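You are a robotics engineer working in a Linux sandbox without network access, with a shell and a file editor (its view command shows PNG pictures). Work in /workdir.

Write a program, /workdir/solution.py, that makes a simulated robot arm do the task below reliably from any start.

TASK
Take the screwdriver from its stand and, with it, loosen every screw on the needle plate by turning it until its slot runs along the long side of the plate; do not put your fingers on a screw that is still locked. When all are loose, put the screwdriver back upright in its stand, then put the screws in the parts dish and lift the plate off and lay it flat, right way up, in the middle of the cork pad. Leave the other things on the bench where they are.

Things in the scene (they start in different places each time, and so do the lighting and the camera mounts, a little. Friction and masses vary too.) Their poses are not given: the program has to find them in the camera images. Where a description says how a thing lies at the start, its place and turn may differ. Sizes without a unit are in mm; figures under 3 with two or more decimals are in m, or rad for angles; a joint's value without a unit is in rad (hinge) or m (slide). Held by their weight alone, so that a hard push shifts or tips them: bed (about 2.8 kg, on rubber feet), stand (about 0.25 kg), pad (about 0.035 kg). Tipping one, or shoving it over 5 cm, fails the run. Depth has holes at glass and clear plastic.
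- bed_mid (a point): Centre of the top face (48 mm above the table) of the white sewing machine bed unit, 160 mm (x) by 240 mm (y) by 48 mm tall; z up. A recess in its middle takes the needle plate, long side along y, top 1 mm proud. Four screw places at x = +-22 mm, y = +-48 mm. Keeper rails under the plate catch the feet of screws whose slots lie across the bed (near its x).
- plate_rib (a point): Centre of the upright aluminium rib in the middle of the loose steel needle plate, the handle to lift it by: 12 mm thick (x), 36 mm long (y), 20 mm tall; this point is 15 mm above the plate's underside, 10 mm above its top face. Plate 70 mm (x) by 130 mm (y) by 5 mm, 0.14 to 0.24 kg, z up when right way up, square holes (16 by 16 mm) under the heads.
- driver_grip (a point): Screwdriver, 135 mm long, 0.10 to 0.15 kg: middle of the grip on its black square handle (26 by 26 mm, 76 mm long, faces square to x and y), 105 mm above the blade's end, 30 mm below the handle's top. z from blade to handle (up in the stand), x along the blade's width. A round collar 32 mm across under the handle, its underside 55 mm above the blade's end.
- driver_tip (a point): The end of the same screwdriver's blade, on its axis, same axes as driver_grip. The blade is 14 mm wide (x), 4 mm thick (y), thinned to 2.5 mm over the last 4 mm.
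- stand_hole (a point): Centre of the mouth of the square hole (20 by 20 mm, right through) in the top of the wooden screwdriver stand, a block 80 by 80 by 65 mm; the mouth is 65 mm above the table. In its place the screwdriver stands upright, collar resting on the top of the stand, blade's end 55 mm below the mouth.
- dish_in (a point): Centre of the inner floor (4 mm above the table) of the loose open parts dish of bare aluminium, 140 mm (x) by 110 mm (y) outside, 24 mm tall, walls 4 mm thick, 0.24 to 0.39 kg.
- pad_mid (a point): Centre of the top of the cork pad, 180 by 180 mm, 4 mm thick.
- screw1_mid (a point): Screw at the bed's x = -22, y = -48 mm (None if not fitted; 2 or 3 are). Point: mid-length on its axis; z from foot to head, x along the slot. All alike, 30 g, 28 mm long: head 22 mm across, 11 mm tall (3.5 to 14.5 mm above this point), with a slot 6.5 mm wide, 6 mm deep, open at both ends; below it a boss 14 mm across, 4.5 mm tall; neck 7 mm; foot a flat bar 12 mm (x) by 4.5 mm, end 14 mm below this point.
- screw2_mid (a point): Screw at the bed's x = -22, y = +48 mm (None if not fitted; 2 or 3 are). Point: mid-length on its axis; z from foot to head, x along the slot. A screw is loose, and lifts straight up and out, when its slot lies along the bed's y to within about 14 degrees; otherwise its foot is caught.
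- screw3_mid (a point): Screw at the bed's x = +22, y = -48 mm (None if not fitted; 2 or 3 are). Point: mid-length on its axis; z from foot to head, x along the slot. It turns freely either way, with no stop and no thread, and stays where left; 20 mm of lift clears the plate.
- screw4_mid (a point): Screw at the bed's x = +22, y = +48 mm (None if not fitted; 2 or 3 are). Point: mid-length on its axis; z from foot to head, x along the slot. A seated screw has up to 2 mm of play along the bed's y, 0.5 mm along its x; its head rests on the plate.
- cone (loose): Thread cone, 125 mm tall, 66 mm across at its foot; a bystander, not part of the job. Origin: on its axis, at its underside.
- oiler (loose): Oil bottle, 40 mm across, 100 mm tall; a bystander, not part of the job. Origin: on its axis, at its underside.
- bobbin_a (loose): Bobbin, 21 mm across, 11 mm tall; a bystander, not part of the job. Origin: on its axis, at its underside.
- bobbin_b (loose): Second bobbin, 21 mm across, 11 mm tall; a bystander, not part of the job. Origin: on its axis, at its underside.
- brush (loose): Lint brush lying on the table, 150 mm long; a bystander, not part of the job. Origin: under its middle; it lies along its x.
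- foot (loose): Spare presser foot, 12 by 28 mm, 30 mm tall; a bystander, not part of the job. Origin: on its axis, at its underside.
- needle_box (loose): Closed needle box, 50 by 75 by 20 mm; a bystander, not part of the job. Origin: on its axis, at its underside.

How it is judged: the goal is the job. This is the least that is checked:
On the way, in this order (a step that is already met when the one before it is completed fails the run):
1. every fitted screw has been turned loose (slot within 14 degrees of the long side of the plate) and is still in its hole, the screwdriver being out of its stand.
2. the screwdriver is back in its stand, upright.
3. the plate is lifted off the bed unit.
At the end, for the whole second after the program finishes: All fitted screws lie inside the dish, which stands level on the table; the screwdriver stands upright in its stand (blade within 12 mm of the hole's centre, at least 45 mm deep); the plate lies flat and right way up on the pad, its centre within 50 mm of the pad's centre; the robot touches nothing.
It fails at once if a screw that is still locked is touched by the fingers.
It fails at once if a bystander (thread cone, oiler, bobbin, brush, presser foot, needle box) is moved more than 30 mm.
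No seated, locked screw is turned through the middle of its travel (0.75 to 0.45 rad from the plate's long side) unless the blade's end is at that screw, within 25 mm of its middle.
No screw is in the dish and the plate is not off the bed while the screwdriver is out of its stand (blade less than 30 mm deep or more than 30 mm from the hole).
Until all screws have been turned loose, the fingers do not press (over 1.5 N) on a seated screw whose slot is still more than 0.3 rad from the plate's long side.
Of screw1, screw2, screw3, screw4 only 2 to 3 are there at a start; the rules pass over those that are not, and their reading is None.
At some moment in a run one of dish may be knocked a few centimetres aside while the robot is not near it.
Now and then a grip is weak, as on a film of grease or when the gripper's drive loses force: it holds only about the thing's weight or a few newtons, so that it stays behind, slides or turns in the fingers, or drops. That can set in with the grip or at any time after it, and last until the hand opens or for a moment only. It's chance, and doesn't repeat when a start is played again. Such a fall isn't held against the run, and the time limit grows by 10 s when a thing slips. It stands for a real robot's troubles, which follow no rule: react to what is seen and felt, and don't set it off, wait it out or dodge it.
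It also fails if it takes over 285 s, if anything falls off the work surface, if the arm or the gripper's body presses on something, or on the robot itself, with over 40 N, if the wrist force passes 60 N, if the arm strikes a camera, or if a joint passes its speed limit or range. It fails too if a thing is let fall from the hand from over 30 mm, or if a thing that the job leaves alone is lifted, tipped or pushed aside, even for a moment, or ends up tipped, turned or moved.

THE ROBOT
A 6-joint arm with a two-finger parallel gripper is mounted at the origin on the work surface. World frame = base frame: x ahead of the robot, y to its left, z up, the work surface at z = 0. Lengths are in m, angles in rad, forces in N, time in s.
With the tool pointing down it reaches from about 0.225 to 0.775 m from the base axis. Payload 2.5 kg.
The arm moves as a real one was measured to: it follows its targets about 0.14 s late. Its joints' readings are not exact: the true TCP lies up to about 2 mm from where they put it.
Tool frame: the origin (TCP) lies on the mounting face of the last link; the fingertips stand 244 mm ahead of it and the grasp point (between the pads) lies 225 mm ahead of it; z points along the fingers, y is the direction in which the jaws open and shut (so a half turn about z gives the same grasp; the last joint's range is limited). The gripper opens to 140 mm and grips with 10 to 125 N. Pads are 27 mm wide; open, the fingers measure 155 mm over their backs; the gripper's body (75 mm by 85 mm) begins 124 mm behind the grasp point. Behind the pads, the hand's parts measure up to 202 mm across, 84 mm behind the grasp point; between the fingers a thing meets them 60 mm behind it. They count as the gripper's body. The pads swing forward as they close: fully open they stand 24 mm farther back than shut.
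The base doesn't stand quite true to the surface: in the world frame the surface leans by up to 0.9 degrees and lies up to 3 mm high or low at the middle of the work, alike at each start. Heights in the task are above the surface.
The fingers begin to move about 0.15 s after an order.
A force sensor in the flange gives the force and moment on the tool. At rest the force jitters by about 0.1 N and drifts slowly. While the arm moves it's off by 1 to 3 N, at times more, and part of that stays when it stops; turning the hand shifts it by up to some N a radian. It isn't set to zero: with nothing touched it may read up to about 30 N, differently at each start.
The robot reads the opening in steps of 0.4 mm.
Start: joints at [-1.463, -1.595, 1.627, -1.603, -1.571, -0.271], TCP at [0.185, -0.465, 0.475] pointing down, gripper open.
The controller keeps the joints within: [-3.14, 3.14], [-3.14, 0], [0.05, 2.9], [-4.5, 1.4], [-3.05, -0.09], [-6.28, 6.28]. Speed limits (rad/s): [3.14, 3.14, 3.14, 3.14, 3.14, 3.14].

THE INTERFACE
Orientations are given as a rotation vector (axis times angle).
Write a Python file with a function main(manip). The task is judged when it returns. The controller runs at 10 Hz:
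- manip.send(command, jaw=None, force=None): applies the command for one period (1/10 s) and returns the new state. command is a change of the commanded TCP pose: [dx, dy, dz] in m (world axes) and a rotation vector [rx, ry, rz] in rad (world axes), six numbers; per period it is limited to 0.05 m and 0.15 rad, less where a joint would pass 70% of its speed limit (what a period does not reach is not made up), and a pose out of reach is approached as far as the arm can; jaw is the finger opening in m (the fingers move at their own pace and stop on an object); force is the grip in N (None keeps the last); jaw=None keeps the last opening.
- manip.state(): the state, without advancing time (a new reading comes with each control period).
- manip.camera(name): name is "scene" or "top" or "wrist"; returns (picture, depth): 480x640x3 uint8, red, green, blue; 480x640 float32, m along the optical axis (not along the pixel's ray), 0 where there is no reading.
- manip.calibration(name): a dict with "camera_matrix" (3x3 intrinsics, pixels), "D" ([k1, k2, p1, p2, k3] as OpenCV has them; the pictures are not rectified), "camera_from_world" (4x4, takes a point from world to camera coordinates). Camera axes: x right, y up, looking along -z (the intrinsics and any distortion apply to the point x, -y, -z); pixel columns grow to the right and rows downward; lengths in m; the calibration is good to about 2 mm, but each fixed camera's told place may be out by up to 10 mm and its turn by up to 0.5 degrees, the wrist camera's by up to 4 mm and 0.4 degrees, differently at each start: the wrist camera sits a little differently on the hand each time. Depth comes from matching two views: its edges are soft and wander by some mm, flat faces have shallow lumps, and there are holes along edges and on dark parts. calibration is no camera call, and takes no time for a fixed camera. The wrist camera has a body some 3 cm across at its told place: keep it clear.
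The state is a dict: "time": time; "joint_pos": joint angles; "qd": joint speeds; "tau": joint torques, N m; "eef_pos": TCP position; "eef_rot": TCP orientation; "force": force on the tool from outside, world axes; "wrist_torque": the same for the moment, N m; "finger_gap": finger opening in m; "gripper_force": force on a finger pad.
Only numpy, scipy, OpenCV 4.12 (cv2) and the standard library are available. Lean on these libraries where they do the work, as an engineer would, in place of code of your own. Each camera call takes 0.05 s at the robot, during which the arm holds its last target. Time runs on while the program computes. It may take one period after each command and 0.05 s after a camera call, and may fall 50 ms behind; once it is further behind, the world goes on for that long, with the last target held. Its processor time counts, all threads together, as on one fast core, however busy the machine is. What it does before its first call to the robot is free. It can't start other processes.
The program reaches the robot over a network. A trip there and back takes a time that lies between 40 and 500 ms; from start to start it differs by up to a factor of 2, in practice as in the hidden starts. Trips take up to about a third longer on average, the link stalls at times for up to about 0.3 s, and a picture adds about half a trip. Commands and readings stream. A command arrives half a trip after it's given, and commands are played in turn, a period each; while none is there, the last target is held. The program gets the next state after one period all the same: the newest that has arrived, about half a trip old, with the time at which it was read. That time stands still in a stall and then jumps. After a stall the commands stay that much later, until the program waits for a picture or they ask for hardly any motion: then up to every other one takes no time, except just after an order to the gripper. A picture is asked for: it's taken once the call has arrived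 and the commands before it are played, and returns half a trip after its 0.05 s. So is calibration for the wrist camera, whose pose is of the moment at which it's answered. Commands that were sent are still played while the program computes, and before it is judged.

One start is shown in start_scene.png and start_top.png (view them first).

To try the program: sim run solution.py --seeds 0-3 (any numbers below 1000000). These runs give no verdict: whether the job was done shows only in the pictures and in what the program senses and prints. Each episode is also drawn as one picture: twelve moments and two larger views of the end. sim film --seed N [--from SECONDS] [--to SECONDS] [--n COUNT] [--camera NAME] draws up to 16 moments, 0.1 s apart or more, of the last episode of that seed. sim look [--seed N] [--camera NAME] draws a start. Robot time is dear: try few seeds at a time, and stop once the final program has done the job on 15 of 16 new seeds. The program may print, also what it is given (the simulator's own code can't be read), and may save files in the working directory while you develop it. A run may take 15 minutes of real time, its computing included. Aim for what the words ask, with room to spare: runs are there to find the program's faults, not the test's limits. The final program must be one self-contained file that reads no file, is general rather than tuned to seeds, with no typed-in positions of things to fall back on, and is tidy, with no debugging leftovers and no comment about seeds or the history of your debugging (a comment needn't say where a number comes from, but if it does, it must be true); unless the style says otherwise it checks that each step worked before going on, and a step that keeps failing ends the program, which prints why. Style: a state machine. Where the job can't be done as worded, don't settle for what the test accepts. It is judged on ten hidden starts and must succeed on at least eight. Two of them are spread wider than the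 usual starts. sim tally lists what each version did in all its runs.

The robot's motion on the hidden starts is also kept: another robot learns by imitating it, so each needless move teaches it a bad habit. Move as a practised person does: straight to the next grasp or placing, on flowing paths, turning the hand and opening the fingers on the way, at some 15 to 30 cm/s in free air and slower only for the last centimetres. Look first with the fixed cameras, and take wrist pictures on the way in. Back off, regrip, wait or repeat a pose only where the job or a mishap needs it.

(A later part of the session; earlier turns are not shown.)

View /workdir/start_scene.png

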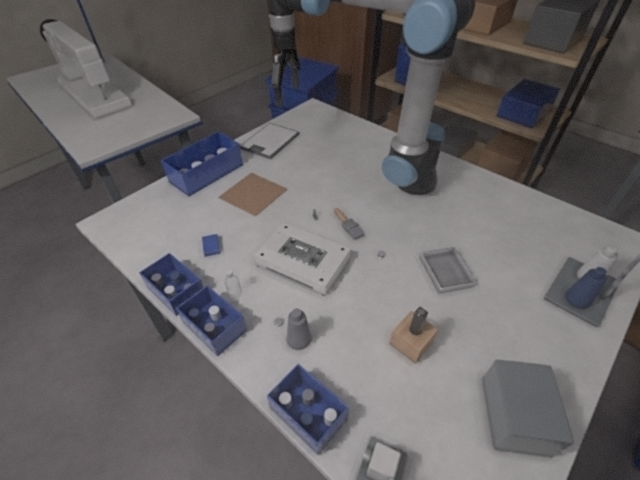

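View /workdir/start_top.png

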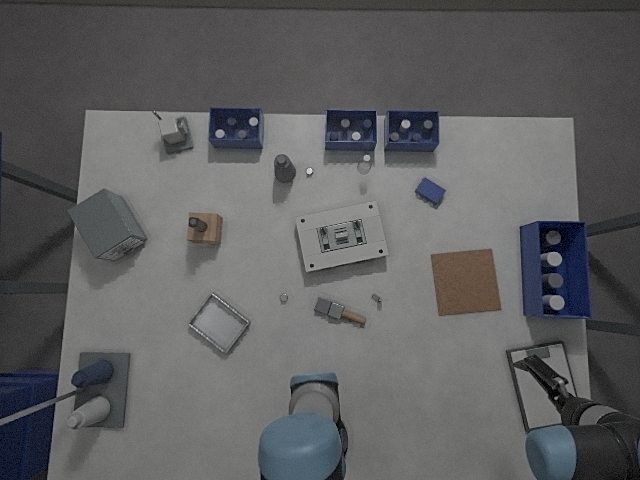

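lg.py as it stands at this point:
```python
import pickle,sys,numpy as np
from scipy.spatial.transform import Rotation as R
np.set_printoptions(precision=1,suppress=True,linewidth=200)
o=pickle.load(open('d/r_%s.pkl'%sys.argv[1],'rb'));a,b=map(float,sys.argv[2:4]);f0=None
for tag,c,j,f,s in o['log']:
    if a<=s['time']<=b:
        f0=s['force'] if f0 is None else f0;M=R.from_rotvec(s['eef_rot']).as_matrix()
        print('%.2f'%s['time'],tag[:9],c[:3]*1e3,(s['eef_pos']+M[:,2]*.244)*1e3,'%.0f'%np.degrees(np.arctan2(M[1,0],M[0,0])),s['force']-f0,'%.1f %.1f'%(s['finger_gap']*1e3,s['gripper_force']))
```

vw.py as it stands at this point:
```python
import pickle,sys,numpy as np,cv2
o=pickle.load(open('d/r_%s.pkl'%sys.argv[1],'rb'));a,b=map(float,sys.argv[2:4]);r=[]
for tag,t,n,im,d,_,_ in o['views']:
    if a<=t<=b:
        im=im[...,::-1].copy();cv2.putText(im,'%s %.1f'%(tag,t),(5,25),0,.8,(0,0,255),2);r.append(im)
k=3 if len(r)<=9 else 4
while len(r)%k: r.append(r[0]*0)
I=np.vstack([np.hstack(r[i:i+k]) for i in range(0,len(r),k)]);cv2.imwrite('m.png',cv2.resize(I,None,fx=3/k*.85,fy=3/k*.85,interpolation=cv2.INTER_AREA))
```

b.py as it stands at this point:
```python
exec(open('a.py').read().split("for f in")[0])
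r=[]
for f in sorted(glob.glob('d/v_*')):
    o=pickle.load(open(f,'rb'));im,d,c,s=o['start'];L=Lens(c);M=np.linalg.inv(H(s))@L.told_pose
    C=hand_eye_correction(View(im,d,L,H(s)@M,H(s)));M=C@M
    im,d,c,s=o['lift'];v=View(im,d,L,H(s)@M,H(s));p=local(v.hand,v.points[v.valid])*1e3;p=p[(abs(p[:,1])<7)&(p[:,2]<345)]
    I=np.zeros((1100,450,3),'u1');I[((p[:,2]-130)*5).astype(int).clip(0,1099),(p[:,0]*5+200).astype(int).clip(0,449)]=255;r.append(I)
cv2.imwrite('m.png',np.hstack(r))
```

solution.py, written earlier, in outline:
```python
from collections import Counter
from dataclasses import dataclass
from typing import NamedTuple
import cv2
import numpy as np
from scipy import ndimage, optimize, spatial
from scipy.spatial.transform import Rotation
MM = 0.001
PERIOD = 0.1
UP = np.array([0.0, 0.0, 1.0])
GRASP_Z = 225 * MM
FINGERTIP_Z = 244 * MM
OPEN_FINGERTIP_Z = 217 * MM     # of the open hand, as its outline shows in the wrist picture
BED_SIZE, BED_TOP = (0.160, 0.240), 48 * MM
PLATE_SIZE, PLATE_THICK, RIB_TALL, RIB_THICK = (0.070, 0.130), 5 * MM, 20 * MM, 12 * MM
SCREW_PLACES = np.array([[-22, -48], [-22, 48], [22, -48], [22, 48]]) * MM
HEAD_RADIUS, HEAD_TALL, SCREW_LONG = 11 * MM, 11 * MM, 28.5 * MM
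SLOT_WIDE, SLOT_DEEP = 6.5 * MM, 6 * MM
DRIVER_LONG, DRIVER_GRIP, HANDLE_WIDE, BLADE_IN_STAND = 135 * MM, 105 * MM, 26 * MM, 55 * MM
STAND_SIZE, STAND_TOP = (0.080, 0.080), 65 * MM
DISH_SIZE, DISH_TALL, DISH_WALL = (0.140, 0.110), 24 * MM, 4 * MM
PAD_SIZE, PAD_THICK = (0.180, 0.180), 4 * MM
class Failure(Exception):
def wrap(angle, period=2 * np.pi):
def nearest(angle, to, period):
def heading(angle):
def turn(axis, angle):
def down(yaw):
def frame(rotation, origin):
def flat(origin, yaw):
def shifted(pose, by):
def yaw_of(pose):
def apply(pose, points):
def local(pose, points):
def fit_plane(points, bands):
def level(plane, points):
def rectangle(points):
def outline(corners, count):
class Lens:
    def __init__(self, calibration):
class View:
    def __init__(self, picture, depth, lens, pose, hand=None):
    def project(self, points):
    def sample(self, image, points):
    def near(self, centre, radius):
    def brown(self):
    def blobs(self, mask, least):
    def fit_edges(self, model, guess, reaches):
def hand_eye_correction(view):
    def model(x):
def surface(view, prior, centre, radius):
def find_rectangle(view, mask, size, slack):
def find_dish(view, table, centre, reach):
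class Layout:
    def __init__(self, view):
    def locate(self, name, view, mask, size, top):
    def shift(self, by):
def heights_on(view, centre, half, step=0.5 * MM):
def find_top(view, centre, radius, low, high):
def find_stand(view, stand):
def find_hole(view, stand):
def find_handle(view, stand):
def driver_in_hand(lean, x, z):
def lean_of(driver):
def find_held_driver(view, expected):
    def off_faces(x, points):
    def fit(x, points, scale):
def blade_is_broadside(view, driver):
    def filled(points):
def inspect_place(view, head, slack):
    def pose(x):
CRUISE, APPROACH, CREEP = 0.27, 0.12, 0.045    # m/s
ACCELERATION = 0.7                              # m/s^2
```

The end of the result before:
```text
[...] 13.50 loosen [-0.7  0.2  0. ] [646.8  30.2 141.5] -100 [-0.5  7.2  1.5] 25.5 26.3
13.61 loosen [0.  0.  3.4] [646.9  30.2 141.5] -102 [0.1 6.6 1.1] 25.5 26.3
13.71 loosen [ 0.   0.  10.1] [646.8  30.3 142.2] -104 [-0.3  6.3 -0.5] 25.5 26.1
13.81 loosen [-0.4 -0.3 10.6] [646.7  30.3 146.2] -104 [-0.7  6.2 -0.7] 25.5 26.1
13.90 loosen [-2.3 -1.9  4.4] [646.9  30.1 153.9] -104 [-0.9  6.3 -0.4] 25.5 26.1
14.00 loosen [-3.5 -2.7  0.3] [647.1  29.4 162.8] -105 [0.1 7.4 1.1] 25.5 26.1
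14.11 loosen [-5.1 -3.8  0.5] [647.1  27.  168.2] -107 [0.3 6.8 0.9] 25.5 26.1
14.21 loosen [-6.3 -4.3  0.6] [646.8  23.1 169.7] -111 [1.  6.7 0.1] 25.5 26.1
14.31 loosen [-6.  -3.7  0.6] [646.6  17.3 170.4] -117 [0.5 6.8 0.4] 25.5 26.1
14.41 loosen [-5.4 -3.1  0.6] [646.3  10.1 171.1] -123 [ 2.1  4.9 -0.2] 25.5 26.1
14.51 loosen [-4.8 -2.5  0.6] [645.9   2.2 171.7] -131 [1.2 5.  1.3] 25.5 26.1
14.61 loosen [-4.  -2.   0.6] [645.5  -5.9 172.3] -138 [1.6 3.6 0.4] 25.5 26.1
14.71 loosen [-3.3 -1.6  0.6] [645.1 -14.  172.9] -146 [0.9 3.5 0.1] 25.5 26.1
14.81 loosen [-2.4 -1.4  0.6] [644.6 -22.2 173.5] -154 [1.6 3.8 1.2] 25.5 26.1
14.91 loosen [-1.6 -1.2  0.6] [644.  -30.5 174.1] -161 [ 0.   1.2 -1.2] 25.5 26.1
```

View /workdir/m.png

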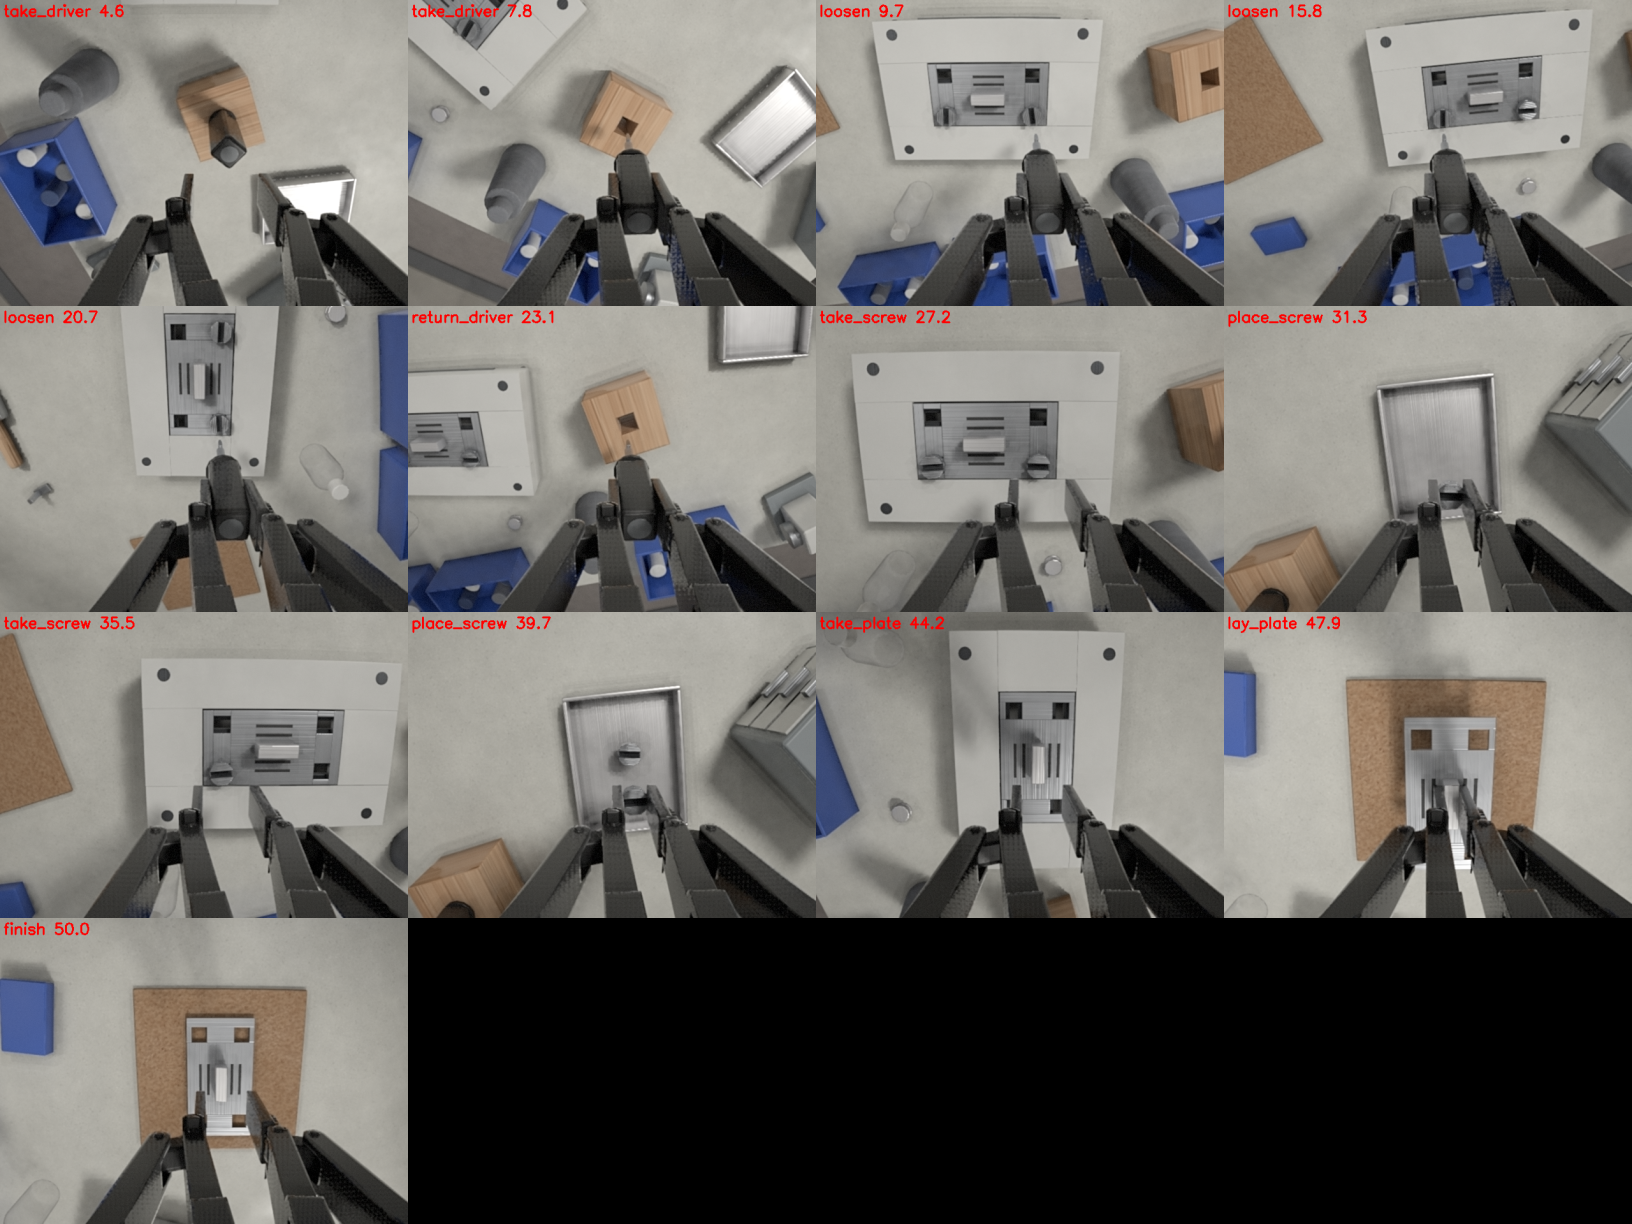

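```bash
cd /workdir; sim film --seed 1 --from 6.6 --to 8.4 --n 8 --camera wrist; sim run dev.py --seeds 2-7
```

View /workdir/pics/film_18_1.png

```text
picture: /workdir/pics/part_0_1.png
seed 2: ran (66.63 s, 0.47 s of it while the program computed)
  peaks (forces smoothed over 0.04 s; joint_speed as a share of its limit): {'wrist_N': 4.23, 'joint_speed': 0.4}
  printed:
    done
    survey@0.0 take_driver@0.4 mv0.4 loosen@7.9 mv0.2 [2:71] loosen@14.8 mv0.1 [1:-87 2:4 3:-74] loosen@20.9 mv0.3 [1:-85 2:5 3:-4] loosen@26.9 mv0.5 [1:-3 2:3 3:-3] loosen@27.9 return_driver@27.9 mv0.2 take_screw@32.4 [1:-3 2:3 3:-3] place_screw@36.9 take_screw@40.8 [2:3 3:-4] place_screw@44.5 take_screw@48.5 [2:2] place_screw@52.3 take_screw@56.6 take_plate@56.6 [] lay_plate@60.9 finish@64.1
    rec 546_-123 blade 1.5707963267948966
seed 3: ran (57.1 s, 0.59 s of it while the program computed)
  peaks (forces smoothed over 0.04 s; joint_speed as a share of its limit): {'wrist_N': 5.04, 'joint_speed': 0.46}
  printed:
    55.6 s, lay_plate: the load slipped out of the fingers
    stopped: plate
    survey@0.0 take_driver@0.5 mv0.7 loosen@7.2 mv0.5 [0:90 2:83] loosen@13.0 mv1.0 [0:2 2:78] loosen@18.8 mv0.8 [0:3 1:-65 2:2] loosen@25.1 mv0.7 [0:0 1:-3 2:1] loosen@26.1 return_driver@26.1 mv0.2 take_screw@29.3 [0:2 1:-4 2:1] place_screw@32.7 take_screw@36.4 [0:0 2:2] place_screw@39.8 take_screw@43.6 [0:1] place_screw@47.3 take_screw@51.1 take_plate@51.1 [] lay_plate@55.1 recover_plate@55.6
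    rec 456_69 blade 1.5707963267948966
seed 4: ran (40.83 s, 0.22 s of it while the program computed)
  peaks (forces smoothed over 0.04 s; joint_speed as a share of its limit): {'wrist_N': 9.38, 'joint_speed': 0.47}
  printed:
    28.5 s, take_screw: the fingers did not close on the screw's head
    31.2 s, take_screw: the fingers did not close on the screw's head
    33.9 s, take_screw: the fingers did not close on the screw's head
    36.6 s, take_screw: the fingers did not close on the screw's head
    39.3 s, take_screw: the fingers did not close on the screw's head
    stopped: take_screw keeps failing: the fingers did not close on the screw's head
    survey@0.0 take_driver@0.5 mv1.7 loosen@7.4 mv0.4 [1:82 3:69] loosen@13.4 mv0.4 [1:3 3:65] loosen@19.0 mv0.1 [1:1 3:3] loosen@19.9 return_driver@19.9 mv0.3 take_screw@24.0 [1:2 3:0] take_screw@28.5 [1:-1 3:3] take_screw@31.2 [1:-1 3:1] take_screw@33.9 [1:-0 3:2] take_screw@36.6 [1:2 3:2]
    rec 536_-2 blade 1.5707963267948966
seed 5: ran (62.13 s, 0.62 s of it while the program computed)
  peaks (forces smoothed over 0.04 s; joint_speed as a share of its limit): {'wrist_N': 4.36, 'joint_speed': 0.44}
  printed:
    done
    survey@0.0 take_driver@0.5 mv0.8 loosen@7.6 mv0.3 [0:75 2:66 3:67] loosen@13.8 mv0.3 [0:3 2:66] loosen@19.1 mv1.0 [0:3 2:2 3:68] loosen@24.6 mv0.7 [0:2 2:3 3:0] loosen@25.6 return_driver@25.6 mv0.3 take_screw@29.3 [0:3 2:2 3:2] place_screw@33.1 take_screw@36.8 [0:2 2:1] place_screw@40.5 take_screw@44.3 [0:3] place_screw@47.9 take_screw@51.9 take_plate@51.9 [] lay_plate@55.9 finish@59.5
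    rec 636_-66 blade 1.5707963267948966
seed 6: ran (63.28 s, 0.41 s of it while the program computed)
  peaks (forces smoothed over 0.04 s; joint_speed as a share of its limit): {'wrist_N': 3.78, 'joint_speed': 0.42}
  printed:
    done
    survey@0.0 take_driver@0.4 mv0.9 loosen@7.7 mv0.4 [0:-69 2:87 3:-89] loosen@13.9 mv0.5 [0:-5 2:87] loosen@20.1 mv0.4 [0:-3 2:2 3:-90] loosen@26.4 mv0.2 [0:-4 2:1 3:-2] loosen@27.4 return_driver@27.4 mv0.3 take_screw@30.8 [2:1 3:-3] place_screw@34.5 take_screw@38.0 [0:-4 2:1] place_screw@41.6 take_screw@45.7 [0:-4] place_screw@49.4 take_screw@53.4 take_plate@53.4 [] lay_plate@57.5 finish@60.8
    rec 502_56 blade 1.5707963267948966
seed 7: ran (71.6 s, 0.47 s of it while the program computed)
  peaks (forces smoothed over 0.04 s; joint_speed as a share of its limit): {'wrist_N': 4.69, 'joint_speed': 0.48}
  printed:
    7.6 s, take_driver: the screwdriver slides in the fingers
    done
    survey@0.0 take_driver@0.5 mv12.4 return_driver@7.6 mv0.1 take_driver@10.1 mv6.4 loosen@15.2 mv0.2 [0:77 2:-63] loosen@21.3 mv0.3 [0:2 2:-63] loosen@27.2 mv0.7 [0:4 1:-87 2:-2] loosen@33.4 mv0.5 [0:2 1:-5 2:-3] loosen@34.4 return_driver@34.4 mv0.1 take_screw@38.0 [0:2 1:-3 2:-2] place_screw@41.8 take_screw@45.6 [0:2 2:-2] place_screw@49.3 take_screw@53.2 [2:-3] place_screw@56.8 take_screw@60.9 take_plate@60.9 [] lay_plate@64.8 finish@69.0
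    rec 648_40 blade 1.5707963267948966
seed 2 drawn, picture: /workdir/pics/film_24_2.png
seed 3 drawn, picture: /workdir/pics/film_24_3.png
seed 4 drawn, picture: /workdir/pics/film_24_4.png
seed 5 drawn, picture: /workdir/pics/film_24_5.png
seed 6 drawn, picture: /workdir/pics/film_24_6.png
seed 7 drawn, picture: /workdir/pics/film_24_7.png
6 run
```

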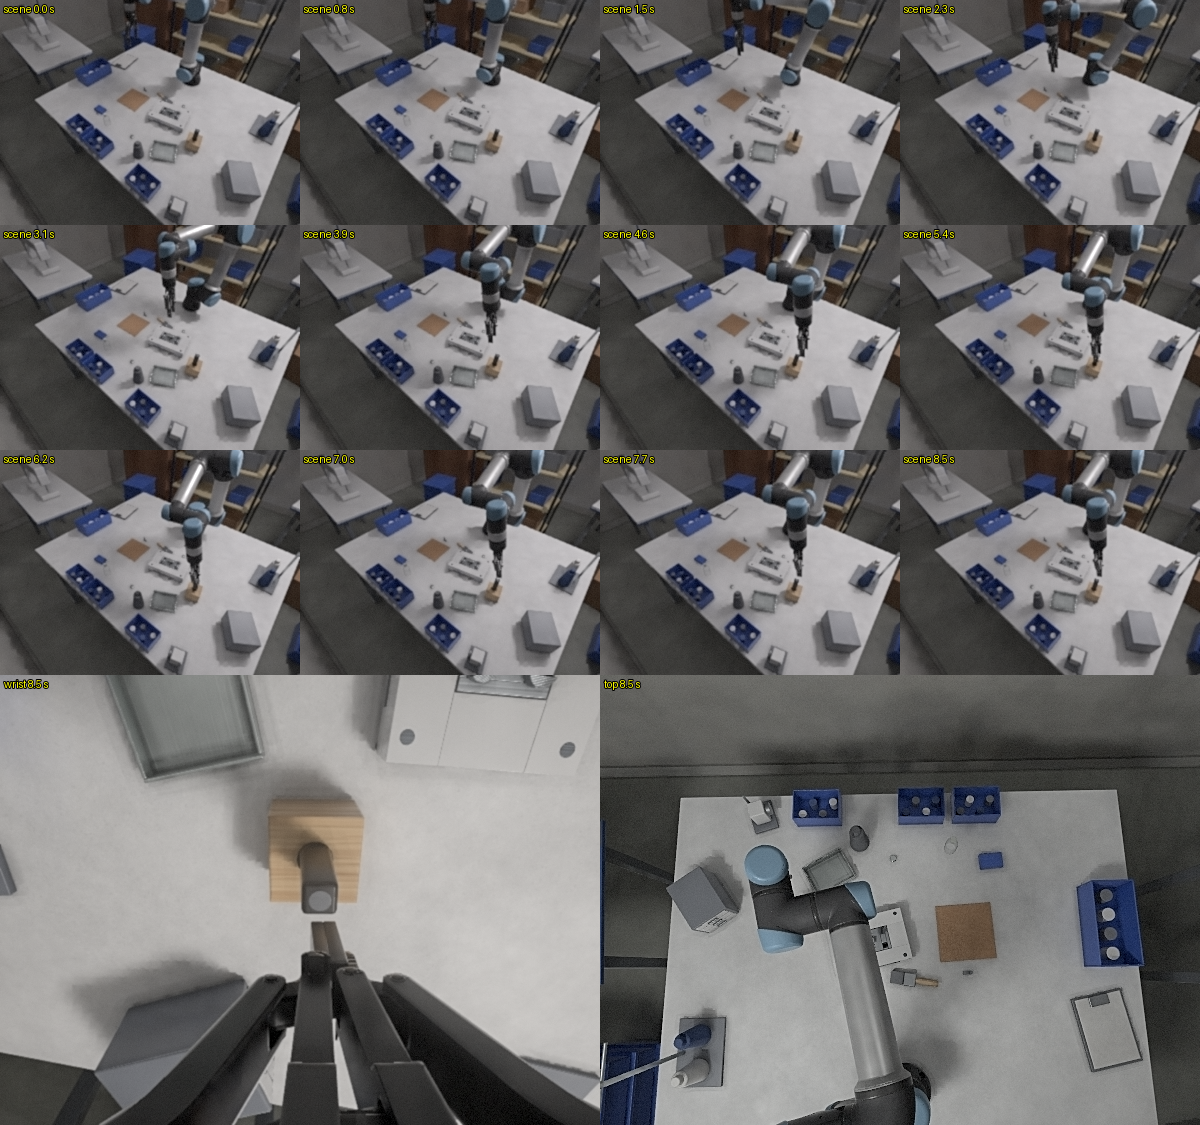

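```bash
cd /workdir; python3 lg.py 456_69 54 56; echo; python3 lg.py 536_-2 27.3 29;echo;  python3 lg.py 648_40 5.8 7.7;echo; python3 lg.py 648_40 12.8 15.5; python3 vw.py 536_-2 24 34
```

View /workdir/m.png

```text
54.00 take_plat [ 0.4 -5.5 -6.4] [454.8  89.4 107.1] -88 [0. 0. 0.] 32.0 0.0
54.10 take_plat [  0.5  -8.5 -10.3] [455.   87.5 104.8] -88 [0.1 1.  0.1] 32.0 0.0
54.20 take_plat [  0.3  -4.6 -12.7] [455.4  82.7  99.3] -88 [0.6 1.3 1.1] 32.0 0.0
54.29 take_plat [  0.   -0.3 -11.1] [455.9  76.5  91. ] -88 [ 1.2 -0.4  0.5] 32.0 0.0
54.40 take_plat [ 0.   0.  -6.8] [456.1  71.2  78.7] -88 [ 0.5  0.4 -0.7] 32.0 0.0
54.50 take_plat [ 0.  0. -4.] [456.1  69.5  68. ] -88 [0.1 0.1 0.2] 32.0 0.0
54.60 take_plat [ 0.   0.  -2.6] [456.   69.   60.3] -88 [ 0.  -0.2  0.5] 32.0 0.0
54.70 take_plat [0. 0. 0.] [456.   68.9  55.4] -88 [ 0.8  0.9 -0.6] 32.0 0.0
54.80 take_plat [0. 0. 0.] [456.   68.9  52.5] -88 [ 0.5  0.7 -0.1] 32.0 0.0
54.90 take_plat [0. 0. 0.] [456.   68.9  51.6] -88 [ 0.1  0.3 -0.4] 20.1 0.0
55.00 take_plat [0. 0. 0.] [456.3  68.9  51.6] -88 [-0.9  0.   3.7] 10.8 22.2
55.10 take_plat [0. 0. 0.] [456.3  68.9  51.6] -88 [-1.3  0.3  4. ] 10.8 22.2
55.20 lay_plate [0.  0.  3.3] [456.3  68.9  51.5] -88 [-0.3  0.1  2.3] 10.8 22.1
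55.30 lay_plate [0.  0.  9.7] [456.1  68.9  51.9] -88 [ 0.2 -0.2 -1.7] 10.8 21.6
55.40 lay_plate [ 0.   0.  15.4] [455.8  68.9  55. ] -88 [-0.   0.6 -2.8] 10.8 20.2
55.50 lay_plate [ 0.9 -2.8 13.1] [455.8  68.9  63.4] -88 [ 0.1  0.5 -3.4] 10.4 19.4
55.60 lay_plate [  3.5 -10.5   6.8] [456.3  68.4  76.4] -88 [ 0.2  1.3 -0.2] 0.0 0.0

27.37 take_scre [ 0.   0.  -6.4] [529.6  50.9  79.3] 168 [0. 0. 0.] 35.9 0.0
27.47 take_scre [ 0.  0. -4.] [527.2  51.3  69.1] 168 [-0.2 -1.4 -1.1] 35.9 0.0
27.57 take_scre [ 0.   0.  -2.5] [526.4  51.4  61.5] 168 [-0.3 -1.3  0.4] 35.9 0.0
27.67 take_scre [0. 0. 0.] [526.3  51.4  56.5] 168 [-0.4 -1.5 -0.3] 35.9 0.0
27.77 take_scre [0. 0. 0.] [526.2  51.4  53.4] 168 [-0.1 -1.7 -0.4] 35.9 0.0
27.88 take_scre [0. 0. 0.] [526.2  51.4  52.5] 168 [ 0.  -1.4  0.3] 26.2 0.0
27.98 take_scre [0. 0. 0.] [526.7  51.3  52.9] 168 [-1.4 -1.4  7.8] 15.1 43.2
28.07 take_scre [0. 0. 0.] [526.7  51.3  52.9] 168 [-1.4 -1.5  8.3] 15.1 43.3
28.17 take_scre [0. 0. 0.] [526.7  51.3  52.9] 168 [-1.6 -1.5  8.2] 15.1 43.3
28.27 take_scre [0. 0. 0.] [526.7  51.3  52.9] 168 [-1.6 -1.5  8.4] 15.1 43.3
28.38 take_scre [0. 0. 0.] [526.7  51.5  52.8] 168 [1. 1. 3.] 25.1 1.3
28.48 take_scre [0. 0. 0.] [526.3  51.4  52.3] 168 [ 0.  -1.7  0.4] 35.9 0.0
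28.57 take_scre [0.  0.  2.7] [526.3  51.4  52.3] 168 [-0.2 -1.8  0.4] 35.9 0.0
28.67 take_scre [0.  0.  8.2] [526.2  51.4  52.5] 168 [-0.2 -2.1  0.4] 35.9 0.0
28.77 take_scre [ 0.   0.  11.8] [526.1  51.4  54.7] 168 [-0.  -1.2 -0.6] 35.9 0.0
28.88 take_scre [ 0.  0. 11.] [526.1  51.4  61.6] 168 [ 0.2 -1.  -0.7] 35.9 0.0
28.98 take_scre [ 2.8 -0.6  6.7] [526.3  51.4  71.6] 168 [-0.6 -0.8 -1. ] 35.9 0.0

5.83 take_driv [ 0.   0.  -4.3] [420.3 317.5 113.6] -69 [0. 0. 0.] 50.2 0.0
5.92 take_driv [ 0.   0.  -2.7] [420.2 317.4 105. ] -69 [ 1.1  0.4 -1.1] 50.2 0.0
6.03 take_driv [0. 0. 0.] [420.1 317.4  99.2] -69 [ 1.4  0.5 -0.2] 50.2 0.0
6.12 take_driv [0. 0. 0.] [420.2 317.4  95.8] -69 [ 1.2  0.6 -0.9] 50.2 0.0
6.22 take_driv [0. 0. 0.] [420.2 317.4  94.5] -69 [ 1.2  0.8 -0.4] 42.1 0.0
6.33 take_driv [0. 0. 0.] [420.3 317.5  94.4] -69 [0.9 0.5 2.9] 25.5 26.0
6.42 take_driv [0. 0. 0.] [420.3 317.5  94.4] -69 [0.4 0.4 3.3] 25.5 26.0
6.53 take_driv [0.  0.  3.1] [420.4 317.5  94.4] -69 [1.1 0.7 2.3] 25.5 26.0
6.62 take_driv [0.  0.  9.4] [420.2 317.4  94.5] -69 [ 1.4  0.4 -1.3] 25.5 21.1
6.72 take_driv [ 0.   0.  15.4] [420.  317.3  96.8] -69 [ 1.1  0.5 -2.9] 25.5 16.8
6.83 take_driv [ 0.  0. 17.] [420.  317.3 104.1] -69 [ 1.2 -0.2 -3. ] 25.5 15.3
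6.92 take_driv [ 0.  0. 17.] [420.1 317.4 116.8] -69 [ 1.  -0.1 -2.4] 25.1 30.5
7.03 take_driv [ 0.   0.  15.4] [420.3 317.4 132.5] -69 [ 1.1  1.1 -1.5] 25.1 30.5
7.12 take_driv [0.  0.  9.4] [420.4 317.5 149.2] -69 [ 0.5  1.1 -1.8] 25.1 30.5
7.22 take_driv [0.  0.  3.1] [420.5 317.5 164.6] -69 [ 1.1  0.3 -0.2] 25.1 30.5
7.33 take_driv [0. 0. 0.] [420.5 317.5 175.9] -69 [ 1.7  1.5 -1.3] 25.1 30.5
7.42 take_driv [0. 0. 0.] [420.4 317.5 181.7] -69 [ 1.3  0.5 -1.4] 25.1 30.5

12.88 take_driv [ 1.4 -0.1 -8.5] [420.9 319.7 157.1] -76 [0. 0. 0.] 50.2 0.0
12.98 take_driv [  0.1  -0.  -11.2] [420.3 318.3 153.1] -72 [0.9 0.  0.3] 50.2 0.0
13.08 take_driv [  0.    0.  -11.4] [419.9 317.3 146.1] -69 [ 1.1 -0.8  0.4] 50.2 0.0
13.18 take_driv [  0.    0.  -11.4] [419.7 317.  136.3] -68 [ 0.9 -0.1 -0.7] 50.2 0.0
13.28 take_driv [ 0.   0.  -8.1] [419.6 316.9 125.3] -68 [ 1.8 -0.6 -0.5] 50.2 0.0
13.38 take_driv [ 0.   0.  -4.3] [419.5 316.8 114.3] -68 [ 0.3 -1.6 -1.4] 50.2 0.0
13.48 take_driv [ 0.   0.  -2.8] [419.4 316.8 105.3] -68 [ 1.2 -0.8 -1.6] 50.2 0.0
13.58 take_driv [0. 0. 0.] [419.4 316.8  99.4] -68 [ 1.3 -1.  -1.4] 50.2 0.0
13.68 take_driv [0. 0. 0.] [419.4 316.8  95.9] -68 [ 0.7 -1.  -1.3] 50.2 0.0
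13.78 take_driv [0. 0. 0.] [419.4 316.8  94.6] -68 [ 0.7 -0.6 -1. ] 42.1 0.0
13.88 take_driv [0. 0. 0.] [419.6 316.9  94.5] -68 [ 0.4 -0.8  2.4] 25.5 25.6
13.98 take_driv [0. 0. 0.] [419.6 316.9  94.5] -68 [ 0.1 -1.1  3. ] 25.5 25.7
14.08 take_driv [0.  0.  3.1] [419.5 316.9  94.5] -68 [-0.  -1.1  3. ] 25.5 25.7
14.18 take_driv [0.  0.  9.4] [419.4 316.8  94.6] -68 [ 0.7 -0.8 -2. ] 25.5 25.2
14.28 take_driv [ 0.   0.  15.4] [419.2 316.7  96.9] -68 [ 0.5 -0.2 -2.7] 25.9 14.0
14.38 take_driv [ 0.  0. 17.] [419.2 316.7 104.2] -68 [ 1.1 -0.2 -4.2] 25.1 30.7
14.48 take_driv [ 0.  0. 17.] [419.4 316.8 116.9] -68 [-0.1 -0.7 -3.7] 25.1 30.7
14.58 take_driv [ 0.   0.  15.4] [419.5 316.8 132.6] -68 [ 1.9 -0.4 -3.5] 25.1 30.7
14.68 take_driv [0.  0.  9.4] [419.6 316.8 149.2] -68 [ 0.5 -0.4 -2.5] 25.1 30.7
14.78 take_driv [0.  0.  3.1] [419.7 316.9 164.7] -68 [ 0.2 -0.3 -2.1] 25.1 30.7
14.88 take_driv [0. 0. 0.] [419.7 316.9 176. ] -68 [ 1.  -0.3 -1.4] 25.1 30.7
14.98 take_driv [0. 0. 0.] [419.6 316.8 181.8] -68 [ 0.8 -1.2 -1.8] 25.1 30.7
15.29 loosen [ 1.7 -2.9 -0. ] [419.4 316.8 184.1] -68 [ 1.  -0.7 -2.7] 25.1 30.7
15.39 loosen [ 4.9 -8.6 -0. ] [419.4 316.8 184.1] -68 [ 1.1 -0.5 -2.5] 25.1 30.7
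15.49 loosen [  8.2 -14.3  -0. ] [420.1 315.6 184.1] -68 [ 0.6  0.5 -2.5] 25.1 30.7
```

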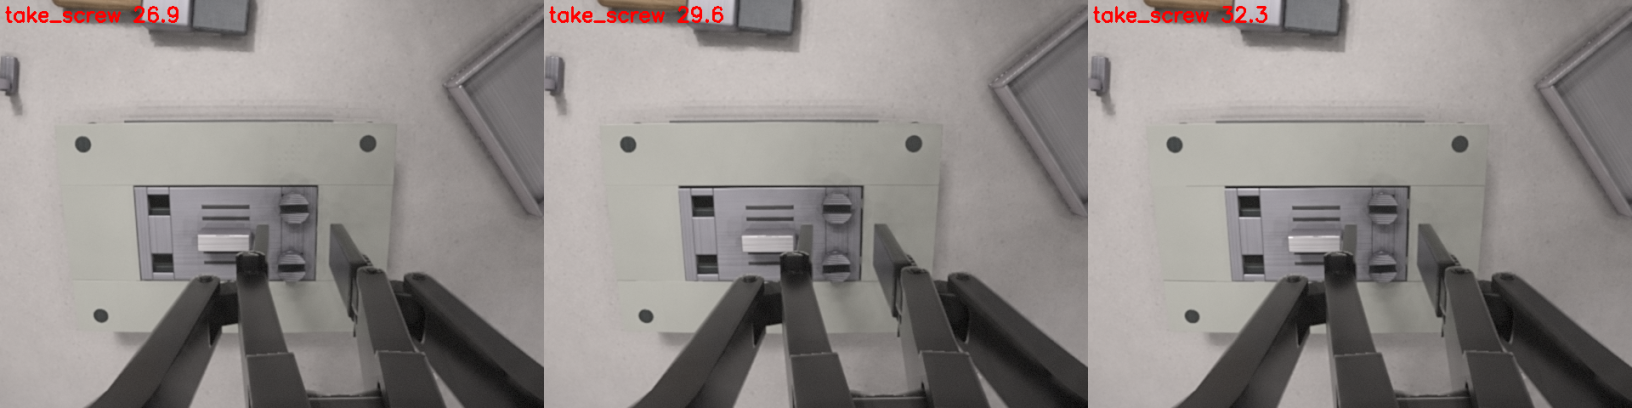

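```bash
cd /workdir; cat > b.py <<'E'
import pickle,glob
from solution import *
np.set_printoptions(precision=1,suppress=True,linewidth=250)
for f in sorted(glob.glob('d/r_*')):
    o=pickle.load(open(f,'rb'));print(f);last=None;out=[]
    for tag,c,j,fo,s in o['log']:
        k=(round(s['finger_gap']*1e3,1),round(s['gripper_force']/3)*3)
        if k[1]>0 and k!=last: out.append('%.1f:%s/%d'%(s['time'],*k))
        last=k
    print('  ',' '.join(out))
    L=Lens(o['cal']['wrist'])
    for tag,t,n,im,d,P,Hd in o['views']:
        if n=='wrist' and tag in('take_driver','return_driver'):
            g=find_held_driver(View(im,d,L,P,Hd),gripped_driver(DRIVER_LEAN))
            if g is not None: print('    ',t,g[:3,3]*1e3-gripped_driver(DRIVER_LEAN)[:3,3]*1e3,round(np.degrees(lean_of(g)),1))
E
python3 b.py; python3 lg.py 502_56 33.5 35.5;  python3 vw.py 648_40 7 16
```

View /workdir/m.png

```text
d/r_441_108.pkl
   6.0:25.9/24 6.7:25.5/18 6.8:25.9/6 6.9:25.9/3
d/r_456_69.pkl
   6.0:25.5/27 6.3:25.5/24 10.7:25.5/27 32.6:19.7/15 39.7:19.3/15 47.2:19.7/15 55.0:10.8/21 55.5:10.4/18
     7.25 [ 0.3  0.  -0.6] 13.7
     27.6667 [-2.7  0.  -1.2] 12.5
d/r_502_56.pkl
   6.4:25.9/24 6.6:25.5/30 34.4:19.7/15 41.5:19.3/15 49.3:19.7/15 57.4:10.8/21
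     7.7083 [ 0.6  0.  -0.7] 13.9
     29.2417 [-0.5  0.  -1. ] 13.5
d/r_536_-2.pkl
   6.0:25.5/27 28.0:15.1/42 30.7:15.4/27 33.4:15.4/27 36.1:15.4/21 38.8:15.4/30
     7.3583 [ 1.6  0.  -0.6] 13.2
     22.3667 [ 1.9  0.  -0.7] 13.4
d/r_546_-123.pkl
   6.6:25.5/27 36.7:20.1/9 36.8:19.3/15 44.4:19.3/15 52.2:19.7/15 60.7:10.8/21
     7.9 [-0.2  0.  -0.3] 13.6
     30.775 [-0.3  0.  -0.2] 13.6
d/r_614_-16.pkl
   6.6:25.5/27 28.2:20.1/12 28.3:19.7/15 36.5:20.1/12 36.6:19.7/15 45.4:10.8/21
     7.85 [-0.3  0.  -1. ] 13.0
     23.1 [-0.6  0.  -1.1] 12.8
d/r_636_-66.pkl
   6.3:25.5/27 33.0:19.3/15 33.3:18.9/15 40.4:19.3/15 40.7:18.9/15 40.8:15.1/42 47.8:18.9/15 48.1:17.4/36 48.2:15.1/51 55.8:10.8/21
     7.5833 [-0.6  0.  -0.5] 13.3
     27.6583 [-0.7  0.  -0.5] 13.2
d/r_648_40.pkl
   6.3:25.5/27 6.6:25.5/21 6.7:25.5/18 6.8:25.5/15 6.9:25.1/30 13.9:25.5/27 14.2:25.5/24 14.3:25.9/15 14.4:25.1/30 41.7:19.3/15 49.2:19.3/15 56.7:19.3/15 64.7:10.8/21
     7.6333 [8.6 0.  8.9] 16.3
     8.5417 [8.7 0.  9. ] 16.3
     15.1917 [4.4 0.  4.7] 14.7
     36.425 [4.1 0.  4.8] 14.5
33.52 take_scre [ 4.  -0.4 -7.3] [515.7 104.9  96.2] -5 [0. 0. 0.] 35.9 0.0
33.62 take_scre [  5.6  -0.5 -11.5] [517.2 104.8  93.7] -5 [-1.1 -0.3  0.1] 35.9 0.0
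33.73 take_scre [  1.2  -0.1 -11.7] [520.6 104.5  87.6] -5 [-0.9 -0.1  0.3] 35.9 0.0
33.83 take_scre [ 0.   0.  -6.6] [524.7 104.   77.6] -5 [ 0.7 -0.4  0. ] 35.9 0.0
33.92 take_scre [ 0.  0. -4.] [526.7 103.8  67.1] -5 [ 0.2 -0.3 -0.3] 35.9 0.0
34.02 take_scre [ 0.   0.  -2.5] [527.3 103.8  59.5] -5 [-0.  -0.3 -0.9] 35.9 0.0
34.12 take_scre [0. 0. 0.] [527.5 103.7  54.6] -5 [ 0.4 -0.2 -0.8] 35.9 0.0
34.23 take_scre [0. 0. 0.] [527.5 103.7  51.7] -5 [ 0.2 -0.6 -1.1] 35.9 0.0
34.33 take_scre [0. 0. 0.] [527.5 103.7  50.8] -5 [ 0.3 -0.2 -0.9] 23.9 0.0
34.42 take_scre [0. 0. 0.] [527.6 103.7  50.8] -5 [-0.9 -0.1  2.8] 19.7 15.1
34.52 take_scre [0. 0. 0.] [527.7 103.7  50.8] -5 [-0.7 -0.2  2.9] 19.7 15.1
34.62 place_scr [0.  0.  3.5] [527.7 103.7  50.8] -5 [-1.  -0.3  3. ] 19.7 15.1
34.73 place_scr [ 0.   0.  10.1] [527.5 103.7  51.2] -5 [-0.1 -0.  -1.3] 19.7 14.7
34.83 place_scr [ 0.   0.  12.3] [527.3 103.7  54.5] -5 [-0.4 -0.3 -2.8] 19.7 14.7
34.92 place_scr [ 0.  0. 15.] [527.4 103.7  62.7] -5 [-0.7  0.  -1.8] 19.7 14.7
35.02 place_scr [ 2.7  4.  10.8] [527.5 103.8  74.3] -5 [-0.1 -0.7 -1.3] 19.7 14.7
35.12 place_scr [6.6 9.8 2.4] [528.2 104.4  87.6] -5 [-0.6  0.1 -1. ] 19.7 14.7
35.23 place_scr [ 9.  13.4 -1.1] [530.9 108.2  98.2] -5 [ 0.  -0.8 -0.3] 19.7 14.7
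35.33 place_scr [12.8 19.2 -1.6] [536.5 116.5 102.9] -5 [-0.2 -0.4 -0.5] 19.7 14.7
35.42 place_scr [14.9 22.2 -2.2] [545.  129.1 103.5] -5 [ 0.6 -1.2 -1.1] 19.7 14.7
```

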